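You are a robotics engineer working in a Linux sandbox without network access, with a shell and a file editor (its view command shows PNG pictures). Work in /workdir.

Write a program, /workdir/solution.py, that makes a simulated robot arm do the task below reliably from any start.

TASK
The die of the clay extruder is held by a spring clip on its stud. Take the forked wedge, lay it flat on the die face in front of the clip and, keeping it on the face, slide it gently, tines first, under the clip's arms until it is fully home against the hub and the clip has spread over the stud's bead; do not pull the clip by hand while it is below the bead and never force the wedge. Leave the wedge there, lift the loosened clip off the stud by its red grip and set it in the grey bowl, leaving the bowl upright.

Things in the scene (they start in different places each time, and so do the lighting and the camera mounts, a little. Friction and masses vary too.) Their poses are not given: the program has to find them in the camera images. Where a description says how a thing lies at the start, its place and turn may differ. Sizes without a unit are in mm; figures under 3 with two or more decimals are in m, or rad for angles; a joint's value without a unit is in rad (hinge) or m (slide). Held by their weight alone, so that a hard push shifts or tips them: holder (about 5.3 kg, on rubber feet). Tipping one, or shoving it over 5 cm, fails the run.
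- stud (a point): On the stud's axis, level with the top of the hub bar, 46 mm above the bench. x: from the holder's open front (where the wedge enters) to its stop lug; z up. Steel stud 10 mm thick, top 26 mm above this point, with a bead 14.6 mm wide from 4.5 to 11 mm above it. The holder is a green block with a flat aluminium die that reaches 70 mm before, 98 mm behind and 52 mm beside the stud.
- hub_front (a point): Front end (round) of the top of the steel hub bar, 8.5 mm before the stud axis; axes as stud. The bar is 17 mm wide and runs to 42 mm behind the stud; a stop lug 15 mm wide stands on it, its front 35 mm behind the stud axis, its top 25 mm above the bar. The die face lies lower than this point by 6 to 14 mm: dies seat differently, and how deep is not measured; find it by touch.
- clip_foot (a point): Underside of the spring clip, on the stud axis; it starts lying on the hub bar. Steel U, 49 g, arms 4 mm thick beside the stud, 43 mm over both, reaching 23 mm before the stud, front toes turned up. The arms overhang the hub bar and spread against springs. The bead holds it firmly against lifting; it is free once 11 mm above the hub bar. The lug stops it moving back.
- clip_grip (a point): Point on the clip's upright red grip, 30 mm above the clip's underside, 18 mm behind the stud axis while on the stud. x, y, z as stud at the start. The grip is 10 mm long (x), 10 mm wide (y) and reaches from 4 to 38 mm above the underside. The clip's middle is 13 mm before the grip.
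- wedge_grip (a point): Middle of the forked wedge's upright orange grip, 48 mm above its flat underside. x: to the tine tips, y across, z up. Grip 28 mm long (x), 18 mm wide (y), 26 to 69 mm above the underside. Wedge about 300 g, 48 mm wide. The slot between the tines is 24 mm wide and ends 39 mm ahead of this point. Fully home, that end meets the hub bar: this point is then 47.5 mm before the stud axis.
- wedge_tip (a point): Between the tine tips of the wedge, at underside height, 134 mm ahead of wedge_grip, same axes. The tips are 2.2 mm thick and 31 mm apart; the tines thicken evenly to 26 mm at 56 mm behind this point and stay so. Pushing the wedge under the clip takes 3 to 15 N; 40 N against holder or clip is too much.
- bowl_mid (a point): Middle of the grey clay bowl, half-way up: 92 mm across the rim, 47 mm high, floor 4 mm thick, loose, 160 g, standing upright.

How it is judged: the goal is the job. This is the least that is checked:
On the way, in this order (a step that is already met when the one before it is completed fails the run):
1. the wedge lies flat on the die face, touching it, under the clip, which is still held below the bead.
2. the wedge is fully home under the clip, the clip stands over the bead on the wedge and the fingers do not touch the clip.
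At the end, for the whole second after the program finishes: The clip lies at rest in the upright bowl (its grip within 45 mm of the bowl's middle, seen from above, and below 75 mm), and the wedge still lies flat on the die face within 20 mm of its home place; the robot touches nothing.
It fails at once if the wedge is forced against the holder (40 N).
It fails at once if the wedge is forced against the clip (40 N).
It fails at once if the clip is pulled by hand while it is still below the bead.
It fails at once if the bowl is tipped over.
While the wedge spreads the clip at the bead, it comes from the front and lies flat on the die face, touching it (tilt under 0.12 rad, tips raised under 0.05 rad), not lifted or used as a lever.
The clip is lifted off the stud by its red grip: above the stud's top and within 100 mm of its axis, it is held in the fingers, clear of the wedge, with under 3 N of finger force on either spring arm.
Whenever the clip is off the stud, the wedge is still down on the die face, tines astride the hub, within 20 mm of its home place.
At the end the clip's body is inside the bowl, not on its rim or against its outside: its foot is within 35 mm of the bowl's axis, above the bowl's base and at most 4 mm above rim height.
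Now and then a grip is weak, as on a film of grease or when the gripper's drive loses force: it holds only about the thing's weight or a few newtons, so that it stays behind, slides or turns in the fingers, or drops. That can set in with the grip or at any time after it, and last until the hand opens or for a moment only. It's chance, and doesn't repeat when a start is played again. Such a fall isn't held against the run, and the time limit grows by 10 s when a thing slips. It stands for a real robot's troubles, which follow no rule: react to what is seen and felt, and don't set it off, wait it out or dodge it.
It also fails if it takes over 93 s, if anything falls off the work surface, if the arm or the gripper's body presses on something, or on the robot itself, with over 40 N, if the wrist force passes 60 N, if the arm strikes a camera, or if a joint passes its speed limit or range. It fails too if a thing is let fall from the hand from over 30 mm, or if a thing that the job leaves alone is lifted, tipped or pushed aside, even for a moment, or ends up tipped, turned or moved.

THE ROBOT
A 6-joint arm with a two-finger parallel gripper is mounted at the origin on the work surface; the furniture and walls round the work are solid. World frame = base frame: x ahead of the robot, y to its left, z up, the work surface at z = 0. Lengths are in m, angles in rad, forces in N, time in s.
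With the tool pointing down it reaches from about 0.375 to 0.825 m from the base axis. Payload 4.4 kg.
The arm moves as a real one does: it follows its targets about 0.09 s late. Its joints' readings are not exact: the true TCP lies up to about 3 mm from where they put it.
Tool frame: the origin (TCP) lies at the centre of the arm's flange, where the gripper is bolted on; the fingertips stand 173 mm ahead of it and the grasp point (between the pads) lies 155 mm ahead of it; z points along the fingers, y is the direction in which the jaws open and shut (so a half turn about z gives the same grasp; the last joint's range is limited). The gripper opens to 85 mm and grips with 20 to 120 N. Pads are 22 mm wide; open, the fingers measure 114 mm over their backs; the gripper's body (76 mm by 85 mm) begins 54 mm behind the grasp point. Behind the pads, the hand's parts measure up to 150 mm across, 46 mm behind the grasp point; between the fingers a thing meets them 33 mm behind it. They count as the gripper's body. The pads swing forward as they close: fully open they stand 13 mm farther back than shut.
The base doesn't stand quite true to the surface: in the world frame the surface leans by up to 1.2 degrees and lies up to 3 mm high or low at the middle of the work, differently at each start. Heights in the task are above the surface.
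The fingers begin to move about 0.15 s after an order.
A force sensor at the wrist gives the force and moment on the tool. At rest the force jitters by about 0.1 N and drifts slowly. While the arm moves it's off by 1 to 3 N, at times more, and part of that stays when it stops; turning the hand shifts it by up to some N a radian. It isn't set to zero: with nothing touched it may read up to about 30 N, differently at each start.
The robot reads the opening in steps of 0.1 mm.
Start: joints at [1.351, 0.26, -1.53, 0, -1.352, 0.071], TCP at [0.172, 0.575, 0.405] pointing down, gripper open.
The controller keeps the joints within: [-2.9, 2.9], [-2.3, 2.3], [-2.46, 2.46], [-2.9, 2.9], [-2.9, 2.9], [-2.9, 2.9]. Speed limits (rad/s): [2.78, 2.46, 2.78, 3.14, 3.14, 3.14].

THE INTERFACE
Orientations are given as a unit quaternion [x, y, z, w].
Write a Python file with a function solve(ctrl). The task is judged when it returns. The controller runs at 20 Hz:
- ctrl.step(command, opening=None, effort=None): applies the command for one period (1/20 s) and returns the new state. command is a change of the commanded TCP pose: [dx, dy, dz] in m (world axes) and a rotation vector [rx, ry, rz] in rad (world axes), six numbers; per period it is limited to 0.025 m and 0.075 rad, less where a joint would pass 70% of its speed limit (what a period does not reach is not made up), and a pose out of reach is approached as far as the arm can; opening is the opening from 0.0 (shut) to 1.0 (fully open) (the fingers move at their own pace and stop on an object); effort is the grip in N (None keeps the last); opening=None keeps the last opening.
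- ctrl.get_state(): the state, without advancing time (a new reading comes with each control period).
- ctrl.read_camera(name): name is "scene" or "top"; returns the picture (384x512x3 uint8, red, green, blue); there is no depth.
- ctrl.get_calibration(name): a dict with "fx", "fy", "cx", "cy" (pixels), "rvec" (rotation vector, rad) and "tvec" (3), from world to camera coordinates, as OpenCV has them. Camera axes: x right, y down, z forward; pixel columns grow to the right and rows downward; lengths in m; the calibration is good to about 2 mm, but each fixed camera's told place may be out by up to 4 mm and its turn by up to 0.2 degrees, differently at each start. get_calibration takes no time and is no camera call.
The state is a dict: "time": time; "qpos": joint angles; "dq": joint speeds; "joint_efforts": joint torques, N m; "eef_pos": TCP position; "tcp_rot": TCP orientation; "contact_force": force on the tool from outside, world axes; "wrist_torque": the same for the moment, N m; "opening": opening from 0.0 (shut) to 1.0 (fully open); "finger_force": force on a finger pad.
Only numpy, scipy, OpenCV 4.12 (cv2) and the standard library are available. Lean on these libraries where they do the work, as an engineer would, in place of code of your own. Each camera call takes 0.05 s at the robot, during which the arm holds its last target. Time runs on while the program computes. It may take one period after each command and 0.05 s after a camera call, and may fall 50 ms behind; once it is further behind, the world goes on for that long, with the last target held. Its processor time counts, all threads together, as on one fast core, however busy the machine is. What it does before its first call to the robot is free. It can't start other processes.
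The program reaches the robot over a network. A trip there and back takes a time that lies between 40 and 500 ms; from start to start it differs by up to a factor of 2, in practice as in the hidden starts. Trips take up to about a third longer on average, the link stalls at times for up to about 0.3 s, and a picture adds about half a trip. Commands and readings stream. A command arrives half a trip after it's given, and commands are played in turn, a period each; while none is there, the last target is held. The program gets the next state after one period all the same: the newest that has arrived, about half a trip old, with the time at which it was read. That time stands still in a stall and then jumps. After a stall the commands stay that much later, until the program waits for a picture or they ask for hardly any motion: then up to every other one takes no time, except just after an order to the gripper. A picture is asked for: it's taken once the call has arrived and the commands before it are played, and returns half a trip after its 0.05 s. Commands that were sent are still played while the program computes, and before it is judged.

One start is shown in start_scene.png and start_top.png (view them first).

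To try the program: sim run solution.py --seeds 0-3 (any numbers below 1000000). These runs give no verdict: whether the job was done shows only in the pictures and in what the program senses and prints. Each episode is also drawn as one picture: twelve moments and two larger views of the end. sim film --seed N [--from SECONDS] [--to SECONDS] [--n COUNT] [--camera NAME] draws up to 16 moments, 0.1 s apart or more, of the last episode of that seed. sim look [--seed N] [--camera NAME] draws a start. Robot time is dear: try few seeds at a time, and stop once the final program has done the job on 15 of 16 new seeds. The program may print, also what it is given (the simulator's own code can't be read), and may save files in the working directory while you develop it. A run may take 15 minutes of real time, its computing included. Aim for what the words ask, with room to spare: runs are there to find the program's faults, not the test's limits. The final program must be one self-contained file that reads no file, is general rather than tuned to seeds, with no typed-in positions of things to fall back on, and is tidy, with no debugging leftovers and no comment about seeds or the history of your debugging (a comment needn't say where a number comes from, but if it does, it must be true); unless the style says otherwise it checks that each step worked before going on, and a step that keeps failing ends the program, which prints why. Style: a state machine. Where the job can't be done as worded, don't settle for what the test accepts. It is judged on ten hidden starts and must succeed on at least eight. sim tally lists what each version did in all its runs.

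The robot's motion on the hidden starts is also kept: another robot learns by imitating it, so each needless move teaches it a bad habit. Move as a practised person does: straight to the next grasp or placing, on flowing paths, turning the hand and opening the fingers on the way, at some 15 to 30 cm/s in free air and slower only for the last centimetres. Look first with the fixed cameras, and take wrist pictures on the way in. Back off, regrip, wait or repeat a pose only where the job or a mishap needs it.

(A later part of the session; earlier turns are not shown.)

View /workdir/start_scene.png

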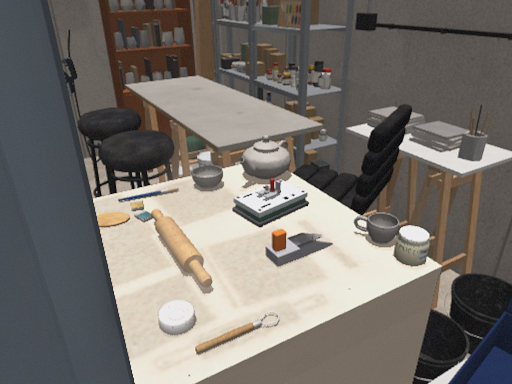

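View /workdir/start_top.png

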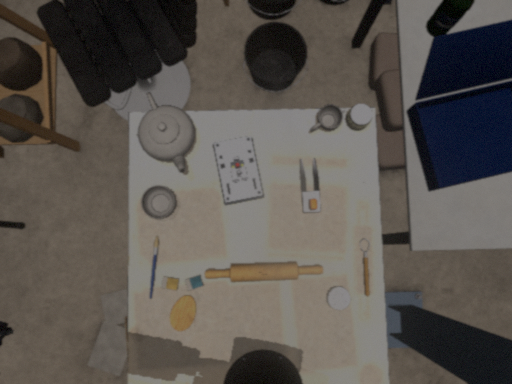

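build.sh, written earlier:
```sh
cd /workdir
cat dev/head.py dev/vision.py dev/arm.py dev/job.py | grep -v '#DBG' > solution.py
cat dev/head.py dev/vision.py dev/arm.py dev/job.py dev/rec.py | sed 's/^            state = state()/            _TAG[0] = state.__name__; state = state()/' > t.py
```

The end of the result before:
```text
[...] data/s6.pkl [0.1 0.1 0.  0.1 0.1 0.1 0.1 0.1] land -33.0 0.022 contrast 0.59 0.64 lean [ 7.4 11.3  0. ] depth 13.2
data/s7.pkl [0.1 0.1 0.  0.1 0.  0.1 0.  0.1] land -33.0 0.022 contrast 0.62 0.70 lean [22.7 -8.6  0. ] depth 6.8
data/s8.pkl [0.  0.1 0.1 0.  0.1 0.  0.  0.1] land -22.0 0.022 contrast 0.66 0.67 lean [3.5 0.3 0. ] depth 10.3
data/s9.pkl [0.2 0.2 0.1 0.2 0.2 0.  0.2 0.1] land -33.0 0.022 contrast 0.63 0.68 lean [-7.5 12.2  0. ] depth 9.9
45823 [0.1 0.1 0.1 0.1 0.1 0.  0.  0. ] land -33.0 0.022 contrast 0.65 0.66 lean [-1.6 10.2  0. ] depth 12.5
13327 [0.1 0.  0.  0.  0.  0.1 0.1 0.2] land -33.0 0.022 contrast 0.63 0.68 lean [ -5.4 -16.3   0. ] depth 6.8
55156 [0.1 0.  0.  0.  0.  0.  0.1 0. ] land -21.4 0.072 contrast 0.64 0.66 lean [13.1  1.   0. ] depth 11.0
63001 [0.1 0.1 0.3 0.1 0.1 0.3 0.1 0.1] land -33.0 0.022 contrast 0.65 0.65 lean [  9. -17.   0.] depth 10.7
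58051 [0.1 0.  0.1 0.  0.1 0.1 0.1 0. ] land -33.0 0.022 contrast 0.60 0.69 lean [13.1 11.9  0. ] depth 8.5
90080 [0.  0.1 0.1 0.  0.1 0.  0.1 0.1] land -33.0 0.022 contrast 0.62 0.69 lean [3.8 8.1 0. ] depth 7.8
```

```bash
cd /workdir && sh dev/build.sh && wc -l solution.py && cat solution.py | head -520
```

```bash
cd /workdir && sim run t.py --seeds 102,103,8 2>&1 | tail -120
```

```text
1226 solution.py
"""Free the extruder's spring clip with the forked wedge and set the clip in the bowl.

Both fixed cameras locate the things once; the die face and the wedge's home are found by
touch. The class Job is the state machine: each state checks its result and names the next.
"""
from collections import Counter, deque, namedtuple

import cv2
import numpy as np
from scipy.optimize import least_squares
from scipy.spatial import ConvexHull
from scipy.spatial.transform import Rotation

cv2.setNumThreads(1)

MM = 1e-3
UP = np.array([0.0, 0.0, 1.0])

# Holder and clip, in the stud's frame.
HUB_HEIGHT = 46 * MM
CLIP_GRIP = np.array([18, 0, 30]) * MM
CLIP_TOES = -23 * MM
DIE_MARKS = np.array([(x, side * y, 0) for side in (1, -1) for x, y in
                      ((-61, 43), (89, 43), (-35, 36), (30, 40), (55, 40))]) * MM
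DIE_MARK_SIZES = np.array([(7, 7), (7, 7), (30, 4), (12, 12), (8, 8)] * 2) * MM
# Wedge, in its own frame: origin on the underside, below the grip.
WEDGE_GRIP = np.array([0, 0, 48]) * MM
WEDGE_TIP = np.array([134, 0, 0]) * MM
WEDGE_TAIL = -19 * MM
WEDGE_THICKNESS = 26 * MM
WEDGE_HOME = -47.5 * MM
BOWL_RADIUS, BOWL_HEIGHT, BOWL_FLOOR = 46 * MM, 47 * MM, 4 * MM


class Failure(Exception):
    """The job cannot go on; the message says why."""


# ---------------------------------------------------------------- geometry

def pose(position=(0, 0, 0), rotvec=(0, 0, 0)):
    T = np.eye(4)
    T[:3, :3] = cv2.Rodrigues(np.array(rotvec, float))[0]
    T[:3, 3] = position
    return T


def flat_pose(x, y, z, yaw):
    return pose((x, y, z), (0, 0, yaw))


def apply(T, points):
    return points @ T[:3, :3].T + T[:3, 3]


def inv(T):
    return np.linalg.inv(T)


def unit(v):
    return v / (np.linalg.norm(v, axis=-1, keepdims=True) + 1e-12)


def rotvec_of(R):
    return Rotation.from_matrix(R[:3, :3]).as_rotvec()


def yaw_of(T):
    return np.arctan2(T[1, 0], T[0, 0])


def tilt_of(T):
    return np.arccos(np.clip(T[2, 2], -1, 1))


def box(xs, ys, zs):
    return [(x, y, z) for x in xs for y in ys for z in zs]


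class Solid:
    """A thing made of convex parts, with points sampled along its edges.

    Each part is (corners in mm, whether its inner edges show as well as its outline).
    """

    def __init__(self, parts, spacing=4 * MM):
        self.hulls, corners, rows = [], [], []
        for index, (points, creases) in enumerate(parts):
            hull = ConvexHull(np.array(points, float) * MM)
            self.hulls.append(np.unique(hull.equations.round(7), axis=0))
            corners.append(hull.points)
            for face, neighbours in enumerate(hull.neighbors):
                for other in neighbours[neighbours > face]:
                    n1, n2 = hull.equations[[face, other], :3]
                    if n1 @ n2 > 0.999:
                        continue
                    a, b = hull.points[np.intersect1d(hull.simplices[face], hull.simplices[other])]
                    count = int(np.linalg.norm(b - a) / spacing)
                    rows += [np.r_[a + (b - a) * (k + 1) / (count + 1), unit(b - a), n1, n2, index, creases]
                             for k in range(count)]
        rows = np.array(rows)
        self.points, self.along, self.n1, self.n2 = (rows[:, k:k + 3] for k in (0, 3, 6, 9))
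        self.part, self.creases = rows[:, 12], rows[:, 13] > 0
        self.corners = np.vstack(corners)

    def hides(self, points, eye, owner=-1):
        """Which points lie behind this solid, seen from eye (both in its frame)."""
        hidden = np.zeros(len(points), bool)
        for index, planes in enumerate(self.hulls):
            height = points @ planes[:, :3].T + planes[:, 3] - 0.2 * MM
            rate = (eye - points) @ planes[:, :3].T + 1e-12
            cross = -height / rate
            enter = np.where(rate < 0, cross, 0).max(axis=1)
            leave = np.where(rate > 0, cross, 1).min(axis=1)
            hidden |= (leave - np.maximum(enter, 0) > 1 * MM) & (owner != index)
        return hidden

    def edges(self, eye):
        """Edge points and directions that show from eye (in the solid's frame)."""
        view = eye - self.points
        front1, front2 = (view * self.n1).sum(1) > 0, (view * self.n2).sum(1) > 0
        shown = np.flatnonzero((front1 ^ front2) | (front1 & front2 & self.creases))
        shown = shown[~self.hides(self.points[shown], eye, self.part[shown])]
        return self.points[shown], self.along[shown]


class Rim:
    """The outer edge of the bowl's rim; the near side is left out in slanting views."""

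    def __init__(self):
        angle = np.linspace(0, 2 * np.pi, 48, endpoint=False)
        self.outward = np.c_[np.cos(angle), np.sin(angle), 0 * angle]
        self.points = self.outward * BOWL_RADIUS + UP * (BOWL_HEIGHT - 2 * MM)

    def edges(self, eye):
        shown = self.outward @ unit(eye) < 0.4
        return self.points[shown], np.cross(UP, self.outward[shown])


def tine(side):
    return (box((39, 78), (12 * side, 24 * side), (0, 26))
            + box((134,), (15.5 * side, 22 * side), (0, 2.2)))


def rounded_post(x, half_x, half_y, z0, z1, cut):
    return (box((x - half_x, x + half_x), (cut - half_y, half_y - cut), (z0, z1 - cut))
            + box((x + cut - half_x, x + half_x - cut), (-half_y, half_y), (z0, z1 - cut))
            + box((x + cut - half_x, x + half_x - cut), (cut - half_y, half_y - cut), (z1,)))


ORANGE_PART = rounded_post(0, 13.5, 8.5, 26, 69, 2.5), False
RED_PART = rounded_post(18, 5, 5, 4, 38, 1), False
WEDGE = Solid([(box((-19, 39), (-24, 24), (0, 26)), True), (tine(1), False), (tine(-1), False), ORANGE_PART])
TINES = Solid([(tine(1), False), (tine(-1), False)], spacing=3 * MM)
CLIP = Solid([(box((-23, 32), (-21, 21), (0, 4)), False), RED_PART], spacing=3 * MM)
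ORANGE_POST = Solid([ORANGE_PART], spacing=3 * MM)
RED_POST = Solid([RED_PART], spacing=3 * MM)
DIE = Solid([(box((-70, 97), (-52, 52), (-1.1, -1)), False)], spacing=6 * MM)
RIM = Rim()


# ------------------------------------------------------------------ vision

class View:
    """A picture with the camera's pose (camera to world)."""

    def __init__(self, image, calibration, mount=None):
        self.rgb = np.asarray(image, np.float32)
        self.grey = self.rgb.mean(axis=2)
        self.focal = np.array([calibration["fx"], calibration["fy"]])
        self.centre = np.array([calibration["cx"], calibration["cy"]])
        told = inv(pose(np.ravel(calibration["tvec"]), np.ravel(calibration["rvec"])))
        self.mount = told if mount is None else mount

    @property
    def eye(self):
        return self.mount[:3, 3]

    def project(self, points, mount=None):
        mount = self.mount if mount is None else mount
        local = (points - mount[:3, 3]) @ mount[:3, :3]
        return local[..., :2] / local[..., 2:] * self.focal + self.centre

    def ray(self, pixel):
        return unit(self.mount[:3, :3] @ np.r_[(pixel - self.centre) / self.focal, 1])

    def at_height(self, pixel, z):
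        ray = self.ray(pixel)
        return self.eye + ray * (z - self.eye[2]) / ray[2]

    def sample(self, pixels, image=None):
        return cv2.remap(self.rgb if image is None else image, pixels.astype(np.float32), None,
                         cv2.INTER_LINEAR, borderMode=cv2.BORDER_REPLICATE)

    def colour_mask(self, colour):
        """The pixels that have the colour of the "red" or the "orange" grip."""
        r, g, b = cv2.split(self.rgb)
        vivid = (r - g) / (r + g + b + 30)
        hue = (g - b) / np.maximum(r - b, 1)
        if colour == "red":
            return (vivid > 0.15) & (hue < 0.16)
        return (vivid > 0.13) & (hue > 0.2) & (r - b > 0.5 * r) & (r > 60)

    def blobs(self, colour):
        """Centre and area of each patch of a grip's colour."""
        _, _, stats, centres = cv2.connectedComponentsWithStats(self.colour_mask(colour).astype(np.uint8))
        least = 5 if colour == "red" else 18
        return [(c, s[4]) for c, s in zip(centres[1:], stats[1:]) if least <= s[4] < 900]

    def blob_near(self, colour, point, within):
        """Centre of the largest such patch whose line of sight passes the point, or None."""
        near = [(area, centre) for centre, area in self.blobs(colour)
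                if np.linalg.norm(np.cross(self.ray(centre), point - self.eye)) < within]
        return max(near, key=lambda found: found[0])[1] if near else None

    def outline(self, shape, T):
        """Visible edge points of a shape: in its frame, in the picture, and their normals there."""
        points, along = shape.edges(apply(inv(T), self.eye))
        pixels = self.project(apply(T, points))
        tangent = self.project(apply(T, points + along * MM)) - pixels
        return points, pixels, unit(tangent[:, ::-1] * [1, -1])

    def contrast(self, shape, T, width=1.0):
        """From 0 to 1: how well edges in the picture bear out the shape at this pose."""
        _, pixels, normals = self.outline(shape, T)
        if len(pixels) < 4:
            return 0.0
        sides = self.sample(pixels[:, None] + normals[:, None] * np.array([[-width], [width]]))
        step = np.linalg.norm(sides[:, 1] - sides[:, 0], axis=1)
        return float(np.mean(step / (step + 40)))


Match = namedtuple("Match", "points normals pixels weights")


def match_edges(view, shape, T, reach):
    """Pair the shape's edge points with the picture's nearest strong edges."""
    points, pixels, normals = view.outline(shape, T)
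    if not len(points):
        return Match(points, normals, pixels, np.zeros(0))
    offsets = np.arange(-reach - 1, reach + 1.01, 0.25)
    profile = view.sample(pixels[:, None] + normals[:, None] * offsets[:, None])
    slope = np.linalg.norm(profile[:, 4:] - profile[:, :-4], axis=2)
    slope = cv2.GaussianBlur(slope, (5, 1), 1.2)
    offsets = offsets[2:-2]
    peak = (slope[:, 1:-1] >= slope[:, :-2]) & (slope[:, 1:-1] > slope[:, 2:])
    merit = peak * slope[:, 1:-1] * np.exp(-(offsets[1:-1] / reach) ** 2)
    best, rows = merit.argmax(axis=1) + 1, np.arange(len(points))
    before, top, after = (slope[rows, best + k] for k in (-1, 0, 1))
    shift = offsets[best] + 0.125 * np.clip((after - before) / (2 * top - before - after + 1e-6), -1, 1)
    weights = (merit.max(axis=1) > 5) * top / (top + 20) / 0.5
    return Match(points, normals, pixels + normals * shift[:, None], weights)


def match_marks(view, die, stud):
    """Pair the dark marks on the die face with their centres in the picture, unless the grip hides them."""
    grid = np.stack(np.meshgrid(*[np.linspace(-1, 1, 25)] * 2, [0]), -1).reshape(-1, 3)
    rows = []
    for mark, size in zip(DIE_MARKS, DIE_MARK_SIZES):
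        window = mark + grid * np.r_[size / 2 + 4.5 * MM, 0]
        if RED_POST.hides(apply(inv(stud) @ die, window[::8]), apply(inv(stud), view.eye)).any():
            continue
        pixels = view.project(apply(die, window))
        grey = view.sample(pixels[None], view.grey)[0]
        light = np.percentile(grey, 80)
        dark = np.maximum(light - grey - 0.3 * (light - grey.min()), 0)
        if light - grey.min() > 0.12 * light:
            rows += [np.r_[mark, normal, dark @ pixels / dark.sum(), 1 / 0.25] for normal in np.eye(2)]
    rows = np.reshape(rows, (-1, 8))
    return Match(rows[:, :3], rows[:, 3:5], rows[:, 5:7], rows[:, 7])


def match_grip(view, colour, centre, seen_at):
    """Pair the centre of a grip with the centre of its patch of colour."""
    pixel = view.blob_near(colour, seen_at, 0.02)
    return Match(np.array([centre] * 2), np.eye(2), np.array([pixel] * 2), np.full(2, 3.0))


def misfit(view, match, T, mount=None):
    """Weighted pixel errors, compressed so that shadows and wrong pairs count little."""
    error = ((view.project(apply(T, match.points), mount) - match.pixels) * match.normals).sum(axis=1)
    return np.arcsinh(1.5 * error * match.weights) / 1.5


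def find_grip(top, scene, colour):
    """The place over the bench where both cameras see the colour, or None."""
    found = []
    for a, area_a in top.blobs(colour):
        for b, area_b in scene.blobs(colour):
            ra, rb = top.ray(a), scene.ray(b)
            ta, tb = np.linalg.lstsq(np.c_[ra, -rb], scene.eye - top.eye, rcond=None)[0]
            pa, pb = top.eye + ta * ra, scene.eye + tb * rb
            point = (pa + pb) / 2
            if np.linalg.norm(pa - pb) < 0.02 and -0.015 < point[2] < 0.14 and in_reach(point):
                found.append((area_a * area_b, point))
    return max(found, key=lambda f: f[0])[1] if found else None


def in_reach(point):
    return point[0] > 0 and 0.3 < np.hypot(point[0], point[1]) < 0.87


def guess_wedge(top, grip):
    """Rough (x, y, yaw) of the wedge lying on the bench, from its grip."""
    yaws = np.radians(np.arange(-180, 180, 3))
    yaw = max(yaws, key=lambda a: top.contrast(WEDGE, flat_pose(*grip[:2], 0, a), 1.5))
    return np.r_[grip[:2], yaw]


def guess_holder(view, grip):
    """Rough (x, y, yaw) of the stud, from the clip's grip and the marks on the die."""
    dark = cv2.GaussianBlur(cv2.morphologyEx(view.grey, cv2.MORPH_BLACKHAT, np.ones((7, 7))), None, 0.8)
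    shifts = np.array(box(*[np.arange(-10, 10.1, 2) * MM] * 2, (0,)))
    best = []
    for yaw in np.radians(np.arange(-180, 180, 2)):
        die = flat_pose(*grip[:2], HUB_HEIGHT - 10 * MM, yaw) @ pose((-CLIP_GRIP[0], 0, 0))
        pixels = view.project(apply(die, DIE_MARKS) + shifts[:, None])
        score = np.sqrt(view.sample(pixels, dark)).sum(axis=1)
        best.append((score.max(), *(die[:2, 3] + shifts[score.argmax(), :2]), yaw))
    return np.array(max(best)[1:])


def guess_bowl(top, scene, taken):
    """Rough (x, y) of the bowl: a dark ring of its size that both cameras see."""
    def darker_inside(view, centres, outward, gap):
        ring = centres[:, None] + UP * BOWL_HEIGHT
        inner, outer = (view.sample(view.project(ring + outward * (BOWL_RADIUS + d)), view.grey)
                        for d in (-gap, gap))
        return np.clip((outer - inner) / (outer + 1), -0.2, 0.2).mean(axis=1)

    grid = np.array(box(np.arange(0.25, 0.87, 0.004), np.arange(-0.5, 0.5, 0.004), (0,)))
    grid = grid[np.abs(np.hypot(grid[:, 0], grid[:, 1]) - 0.585) < 0.27]
    for point in taken:
        grid = grid[np.linalg.norm(grid[:, :2] - point[:2], axis=1) > 0.07]
    score = np.concatenate([darker_inside(top, part, RIM.outward[::2], 4 * MM)
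                            for part in np.array_split(grid, 4)])
    found = []
    for _ in range(5):
        centre, merit = grid[score.argmax()], score.max()
        score[np.linalg.norm(grid - centre, axis=1) < 0.03] = -1
        side = max(scene.contrast(RIM, pose(centre + UP * dz)) for dz in np.arange(-10, 10.1, 2) * MM)
        found.append((merit * side, *centre[:2]))
    if max(found)[0] < 0.03:
        raise Failure("the bowl is not to be seen")
    return np.array(max(found)[1:])


Layout = namedtuple("Layout", "mounts bench stud die wedge bowl")


def survey(top, scene):
    """Fit holder, wedge, bowl, the bench's lean and both cameras' errors to one pair of pictures."""
    views = top, scene
    red, orange = find_grip(top, scene, "red"), find_grip(top, scene, "orange")
    if red is None or orange is None:
        raise Failure("the clip's or the wedge's grip is not to be seen")
    holder = guess_holder(top, top.at_height(top.blob_near("red", red, 0.02), HUB_HEIGHT + CLIP_GRIP[2]))
    # Unknowns: two cameras (6 each), bench (height, lean), die depth, holder, wedge, bowl.
    start = np.r_[np.zeros(15), 10 * MM, holder, guess_wedge(top, orange), guess_bowl(top, scene, (red, orange))]
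    spread = np.r_[([2.3 * MM] * 3 + [0.002] * 3) * 2, 3 * MM, 0.01, 0.01, 3 * MM,
                   0.02, 0.02, 0.1, 0.02, 0.02, 0.1, 0.02, 0.02]
    told = [view.mount for view in views]
    middle = np.r_[holder[:2], 0]

    def layout(u):
        p = start + u * spread
        bench = pose(middle + UP * p[12], (p[13], p[14], 0)) @ pose(-middle)
        stud = bench @ flat_pose(p[16], p[17], HUB_HEIGHT, p[18])
        return Layout([told[k] @ pose(p[6 * k:6 * k + 3], p[6 * k + 3:6 * k + 6]) for k in (0, 1)],
                      bench, stud, stud @ pose(-UP * p[15]),
                      bench @ flat_pose(p[19], p[20], 0, p[21]), bench @ pose((p[22], p[23], 0)))

    def errors(u, matches):
        now = layout(u)
        return np.concatenate([u] + [misfit(views[k], match, getattr(now, name), now.mounts[k])
                                     for k, name, match in matches])

    # The grips' colours first bring the scene camera into agreement with the top one.
    now = layout(np.zeros(len(start)))
    matches = [(0, "die", match_marks(top, now.die, now.stud)),
               (0, "wedge", match_grip(top, "orange", WEDGE_GRIP + UP * 15 * MM, orange)),
               (1, "wedge", match_grip(scene, "orange", WEDGE_GRIP, orange)),
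               (1, "stud", match_grip(scene, "red", CLIP_GRIP - UP * 9 * MM, red))]
    u = least_squares(errors, np.zeros(len(start)), args=(matches,), max_nfev=15).x
    for reach in (3.5, 3, 2.5, 1.5, 1.25):
        now, matches = layout(u), []
        for k, view in enumerate(views):
            view.mount = now.mounts[k]
            matches += [(k, "wedge", match_edges(view, WEDGE, now.wedge, reach)),
                        (k, "stud", match_edges(view, RED_POST, now.stud, reach)),
                        (k, "bowl", match_edges(view, RIM, now.bowl, reach)),
                        (k, "die", match_marks(view, now.die, now.stud))]
        matches.append((1, "die", match_edges(scene, DIE, now.die, reach)))
        u = least_squares(errors, u, args=(matches,), max_nfev=5).x
    now = layout(u)
    top.mount, scene.mount = now.mounts
    if min(scene.contrast(WEDGE, now.wedge), scene.contrast(DIE, now.die)) < 0.42:
        raise Failure("the wedge or the holder does not match the pictures")
    return now


def refine(views, shape, T, spread, reaches=(3, 2, 1.5)):
    """Fit a pose to the pictures' edges; spread says how far it may shift and turn on its own axes."""
    spread, u = np.array(spread), np.zeros(6)

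    def placed(u):
        return T @ pose(*np.split(u * spread, 2))

    def errors(u, matches):
        return np.concatenate([u] + [misfit(view, match, placed(u)) for view, match in zip(views, matches)])

    for reach in reaches:
        matches = [match_edges(view, shape, placed(u), reach) for view in views]
        u = least_squares(errors, u, args=(matches,), max_nfev=5).x
    return placed(u)


def locate_tines(top, scene, expected):
    """The pose of the held wedge on the die face, from its tines; the hand hides the rest."""
    views = top, scene

    def merit(y):
        return sum(view.contrast(TINES, expected @ pose((0, y, 0))) for view in views) - 0.003 * (y / MM) ** 2 / 2

    best = max(np.arange(-9, 9.1, 0.5) * MM, key=merit)
    return refine(views, TINES, expected @ pose((0, best, 0)), (3 * MM, 3 * MM, 0, 0, 0, 0), (2, 1.5, 1.25))


def room_behind(top, layout):
    """How far before the stud the wedge's lane is free of wooden things (x in the die's frame)."""
    xs, ys = np.arange(-0.15, -0.24, -0.5 * MM), np.linspace(-27, 27, 7) * MM
    lane = apply(layout.stud, np.array(box(xs, ys, (-HUB_HEIGHT / 2,)))).reshape(len(xs), len(ys), 3)
    r, _, b = cv2.split(top.sample(top.project(lane)))
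    wood = ((r - b) > 0.42 * r).any(axis=1)
    return xs[wood.argmax()] if wood.any() else xs[-1]


def locate_wedge(top, scene, bench):
    """The pose of a wedge that may lie anyhow after a mishap."""
    views, grip = (top, scene), find_grip(top, scene, "orange")
    if grip is None:
        raise Failure("the wedge is not to be seen")

    def placed(yaw, pitch, roll):
        T = pose(grip - UP * 4 * MM, Rotation.from_euler("ZYX", (yaw, pitch, roll)).as_rotvec())
        return T @ pose(-WEDGE_GRIP)

    def merit(T, width=1.5):
        return sum(view.contrast(WEDGE, T, width) for view in views)

    rough = sorted(box(np.radians(np.arange(0, 360, 6)), (-0.3, 0, 0.3), (0,))
                   + box(np.radians(np.arange(0, 360, 6)), (0,), (-np.pi / 2, np.pi / 2)),
                   key=lambda angles: -merit(placed(*angles), 2.5))[:5]
    steps = np.array(box((-0.05, 0, 0.05), (-0.2, -0.1, 0, 0.1, 0.2), (-0.3, 0, 0.3)))
    fits = [refine(views, WEDGE, max((placed(*(angles + step)) for step in steps), key=merit),
                   [0.01] * 3 + [0.2] * 3, (4, 3, 2, 1.5)) for angles in rough]
    best = max(fits, key=lambda T: merit(T, 1))
    if merit(best, 1) < 0.8:
        raise Failure("the wedge does not match the pictures")
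    local = inv(bench) @ best
    if tilt_of(local) < 0.08 and abs(local[2, 3]) < 6 * MM:
        level = bench @ flat_pose(*local[:2, 3], 0, yaw_of(local))
        return refine(views, WEDGE, level, (0.01, 0.01, 0, 0, 0, 0.1))
    return best


def locate_clip(top, scene, grip, before):
    """The pose of a fallen clip, given the place of its red grip and its pose before the fall."""
    views = top, scene
    reds = [cv2.GaussianBlur(view.colour_mask("red").astype(np.float32), None, 0.8) for view in views]
    axis = np.array(box(CLIP_GRIP[:1], (0,), np.linspace(7, 36, 6) * MM))

    def merit(T):
        seen = sum(view.contrast(CLIP, T) + view.sample(view.project(apply(T, axis))[None], red).mean()
                   for view, red in zip(views, reds))
        return seen + 0.08 * T[:3, 0] @ before[:3, 0]

    # (pitch, roll): upright, tilted, and at rest on its grip's end and a side, its back or its toes.
    attitudes = [(0, 0), (0.45, 0), (-0.45, 0), (0, 0.45), (0, -0.45), (0, 2.0), (0, -2.0), (1.8, 0), (-2.4, 0)]
    guesses = [pose(grip, Rotation.from_euler("ZYX", (yaw, *attitude)).as_rotvec()) @ pose(-axis.mean(axis=0))
               for yaw in np.radians(np.arange(0, 360, 12)) for attitude in attitudes]
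    best = sorted(guesses, key=merit)[-6:]
    return max((refine(views, CLIP, T, [4 * MM] * 3 + [0.12] * 3) for T in best), key=merit)


# ------------------------------------------------------------------ motion

PERIOD = 0.05
FULL_OPENING = 85 * MM
# The elbow folds only so far: the wrist must keep this distance from the shoulder.
SHOULDER_HEIGHT, HAND_TO_WRIST, INNER_REACH = 0.344, 0.344, 0.348
# The hand's frame: origin at the grasp point, y along the jaws, z up the wrist.
TCP_TO_HAND = pose((0, 0, 0.155), (np.pi, 0, 0))
HAND_TO_TCP = inv(TCP_TO_HAND)
FINGERTIP = 18 * MM
LIGHT_GRIP, FIRM_GRIP = 22.0, 110.0


def hand_outline(gap):
    """Points on the outside of the fingers and the gripper's body, in the hand's frame."""
    half = gap / 2 / MM
    layers = ((11, half + 9, -18), (11, half + 12, 0), (12, half + 16, 18), (19, half + 35, 32),
              (19, half + 50, 46), (38, 62, 56))
    return np.array([point for x, y, z in layers
                     for point in box((-x, 0, x), (-y, -(y + half) / 2, -half, half, (y + half) / 2, y), (z,))]) * MM


def reach_shortfall(hand):
    """The outward shift that this hand pose needs to be within the arm's inner reach."""
    wrist = apply(hand, UP * HAND_TO_WRIST)
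    needed = np.sqrt(max(INNER_REACH ** 2 - (wrist[2] - SHOULDER_HEIGHT) ** 2, 0))
    return unit(wrist * (1, 1, 0)) * max(needed - np.hypot(*wrist[:2]), 0)


def rounded(corners, radius):
    """Evenly spaced points along a polyline with rounded corners, and their distances along it."""
    corners = np.array(corners)
    points, t = [corners[:1]], np.linspace(0, 1, 200)[:, None]
    for a, b, c in zip(corners, corners[1:], corners[2:]):
        enter = b + unit(a - b) * min(radius, np.linalg.norm(a - b) / 2)
```

```text
seed 102: ran (38.97 s, 0.45 s of it while the program computed)
  peaks (forces smoothed over 0.04 s; joint_speed as a share of its limit): {'wrist_N': 18.59, 'joint_speed': 0.44}
  printed:
    key 55156
    touch [-153.47    0.35   -2.29] -21.39490402824859 0.07199517539309873
    sight [-152.2     0.42   -3.88] [-150.44   -0.8    -0.08]
    11.1 s: the wedge slipped before the clip was over the bead
    glance [ 1.59 -0.06 -0.  ] [-0.   -0.    0.01] 0.6818199753761292 0.7787508964538574
    touch [-154.34    0.09   -0.3 ] -21.39490402824859 0.07199517539309873
    sight [-153.34    0.09   -1.72] [-152.98   -0.03   -0.02]
    home [-47.08   0.41  -1.01]
    seen -47.93999066674276 0.8650857671265721
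    clip 0.4568909504740759 -1.2992118468611937
    set -3.430827122305982 [0.03 0.53 1.34]
    done: the clip is in the bowl
seed 103: ran (23.07 s, 0.47 s of it while the program computed)
  peaks (forces smoothed over 0.04 s; joint_speed as a share of its limit): {'wrist_N': 15.21, 'joint_speed': 0.39}
  printed:
    key 63001
    touch [-170.86   -0.11   10.02] -33.0 0.022
    sight [-168.73   -0.47    6.61] [-168.1     2.67   -0.  ]
    home [-48.06  -2.82   5.62]
    seen -47.32689512232125 1.3921344591715235
    clip -1.2960101651920963 -1.1445902763911122
    set -0.6798288322883289 [-0.3  -0.28  1.72]
    done: the clip is in the bowl
seed 8: ran (22.67 s, 0.45 s of it while the program computed)
  peaks (forces smoothed over 0.04 s; joint_speed as a share of its limit): {'wrist_N': 17.07, 'joint_speed': 0.24}
  printed:
    key 11900
    touch [-154.88    0.12   -0.34] -22.00000000000003 0.022
    sight [-154.11    0.08   -1.41] [-155.7     0.91   -0.  ]
    home [-47.84  -0.87  -2.35]
    seen -46.90756521472089 -0.03299534276010596
    clip -0.20102757245576974 -1.4010945467095928
    set 0.41787751085173297 [ 0.14 -0.24  1.79]
    done: the clip is in the bowl
seed 8 drawn, picture: /workdir/pics/film_54_8.png
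seed 102 drawn, picture: /workdir/pics/film_54_102.png
seed 103 drawn, picture: /workdir/pics/film_54_103.png
3 run
```

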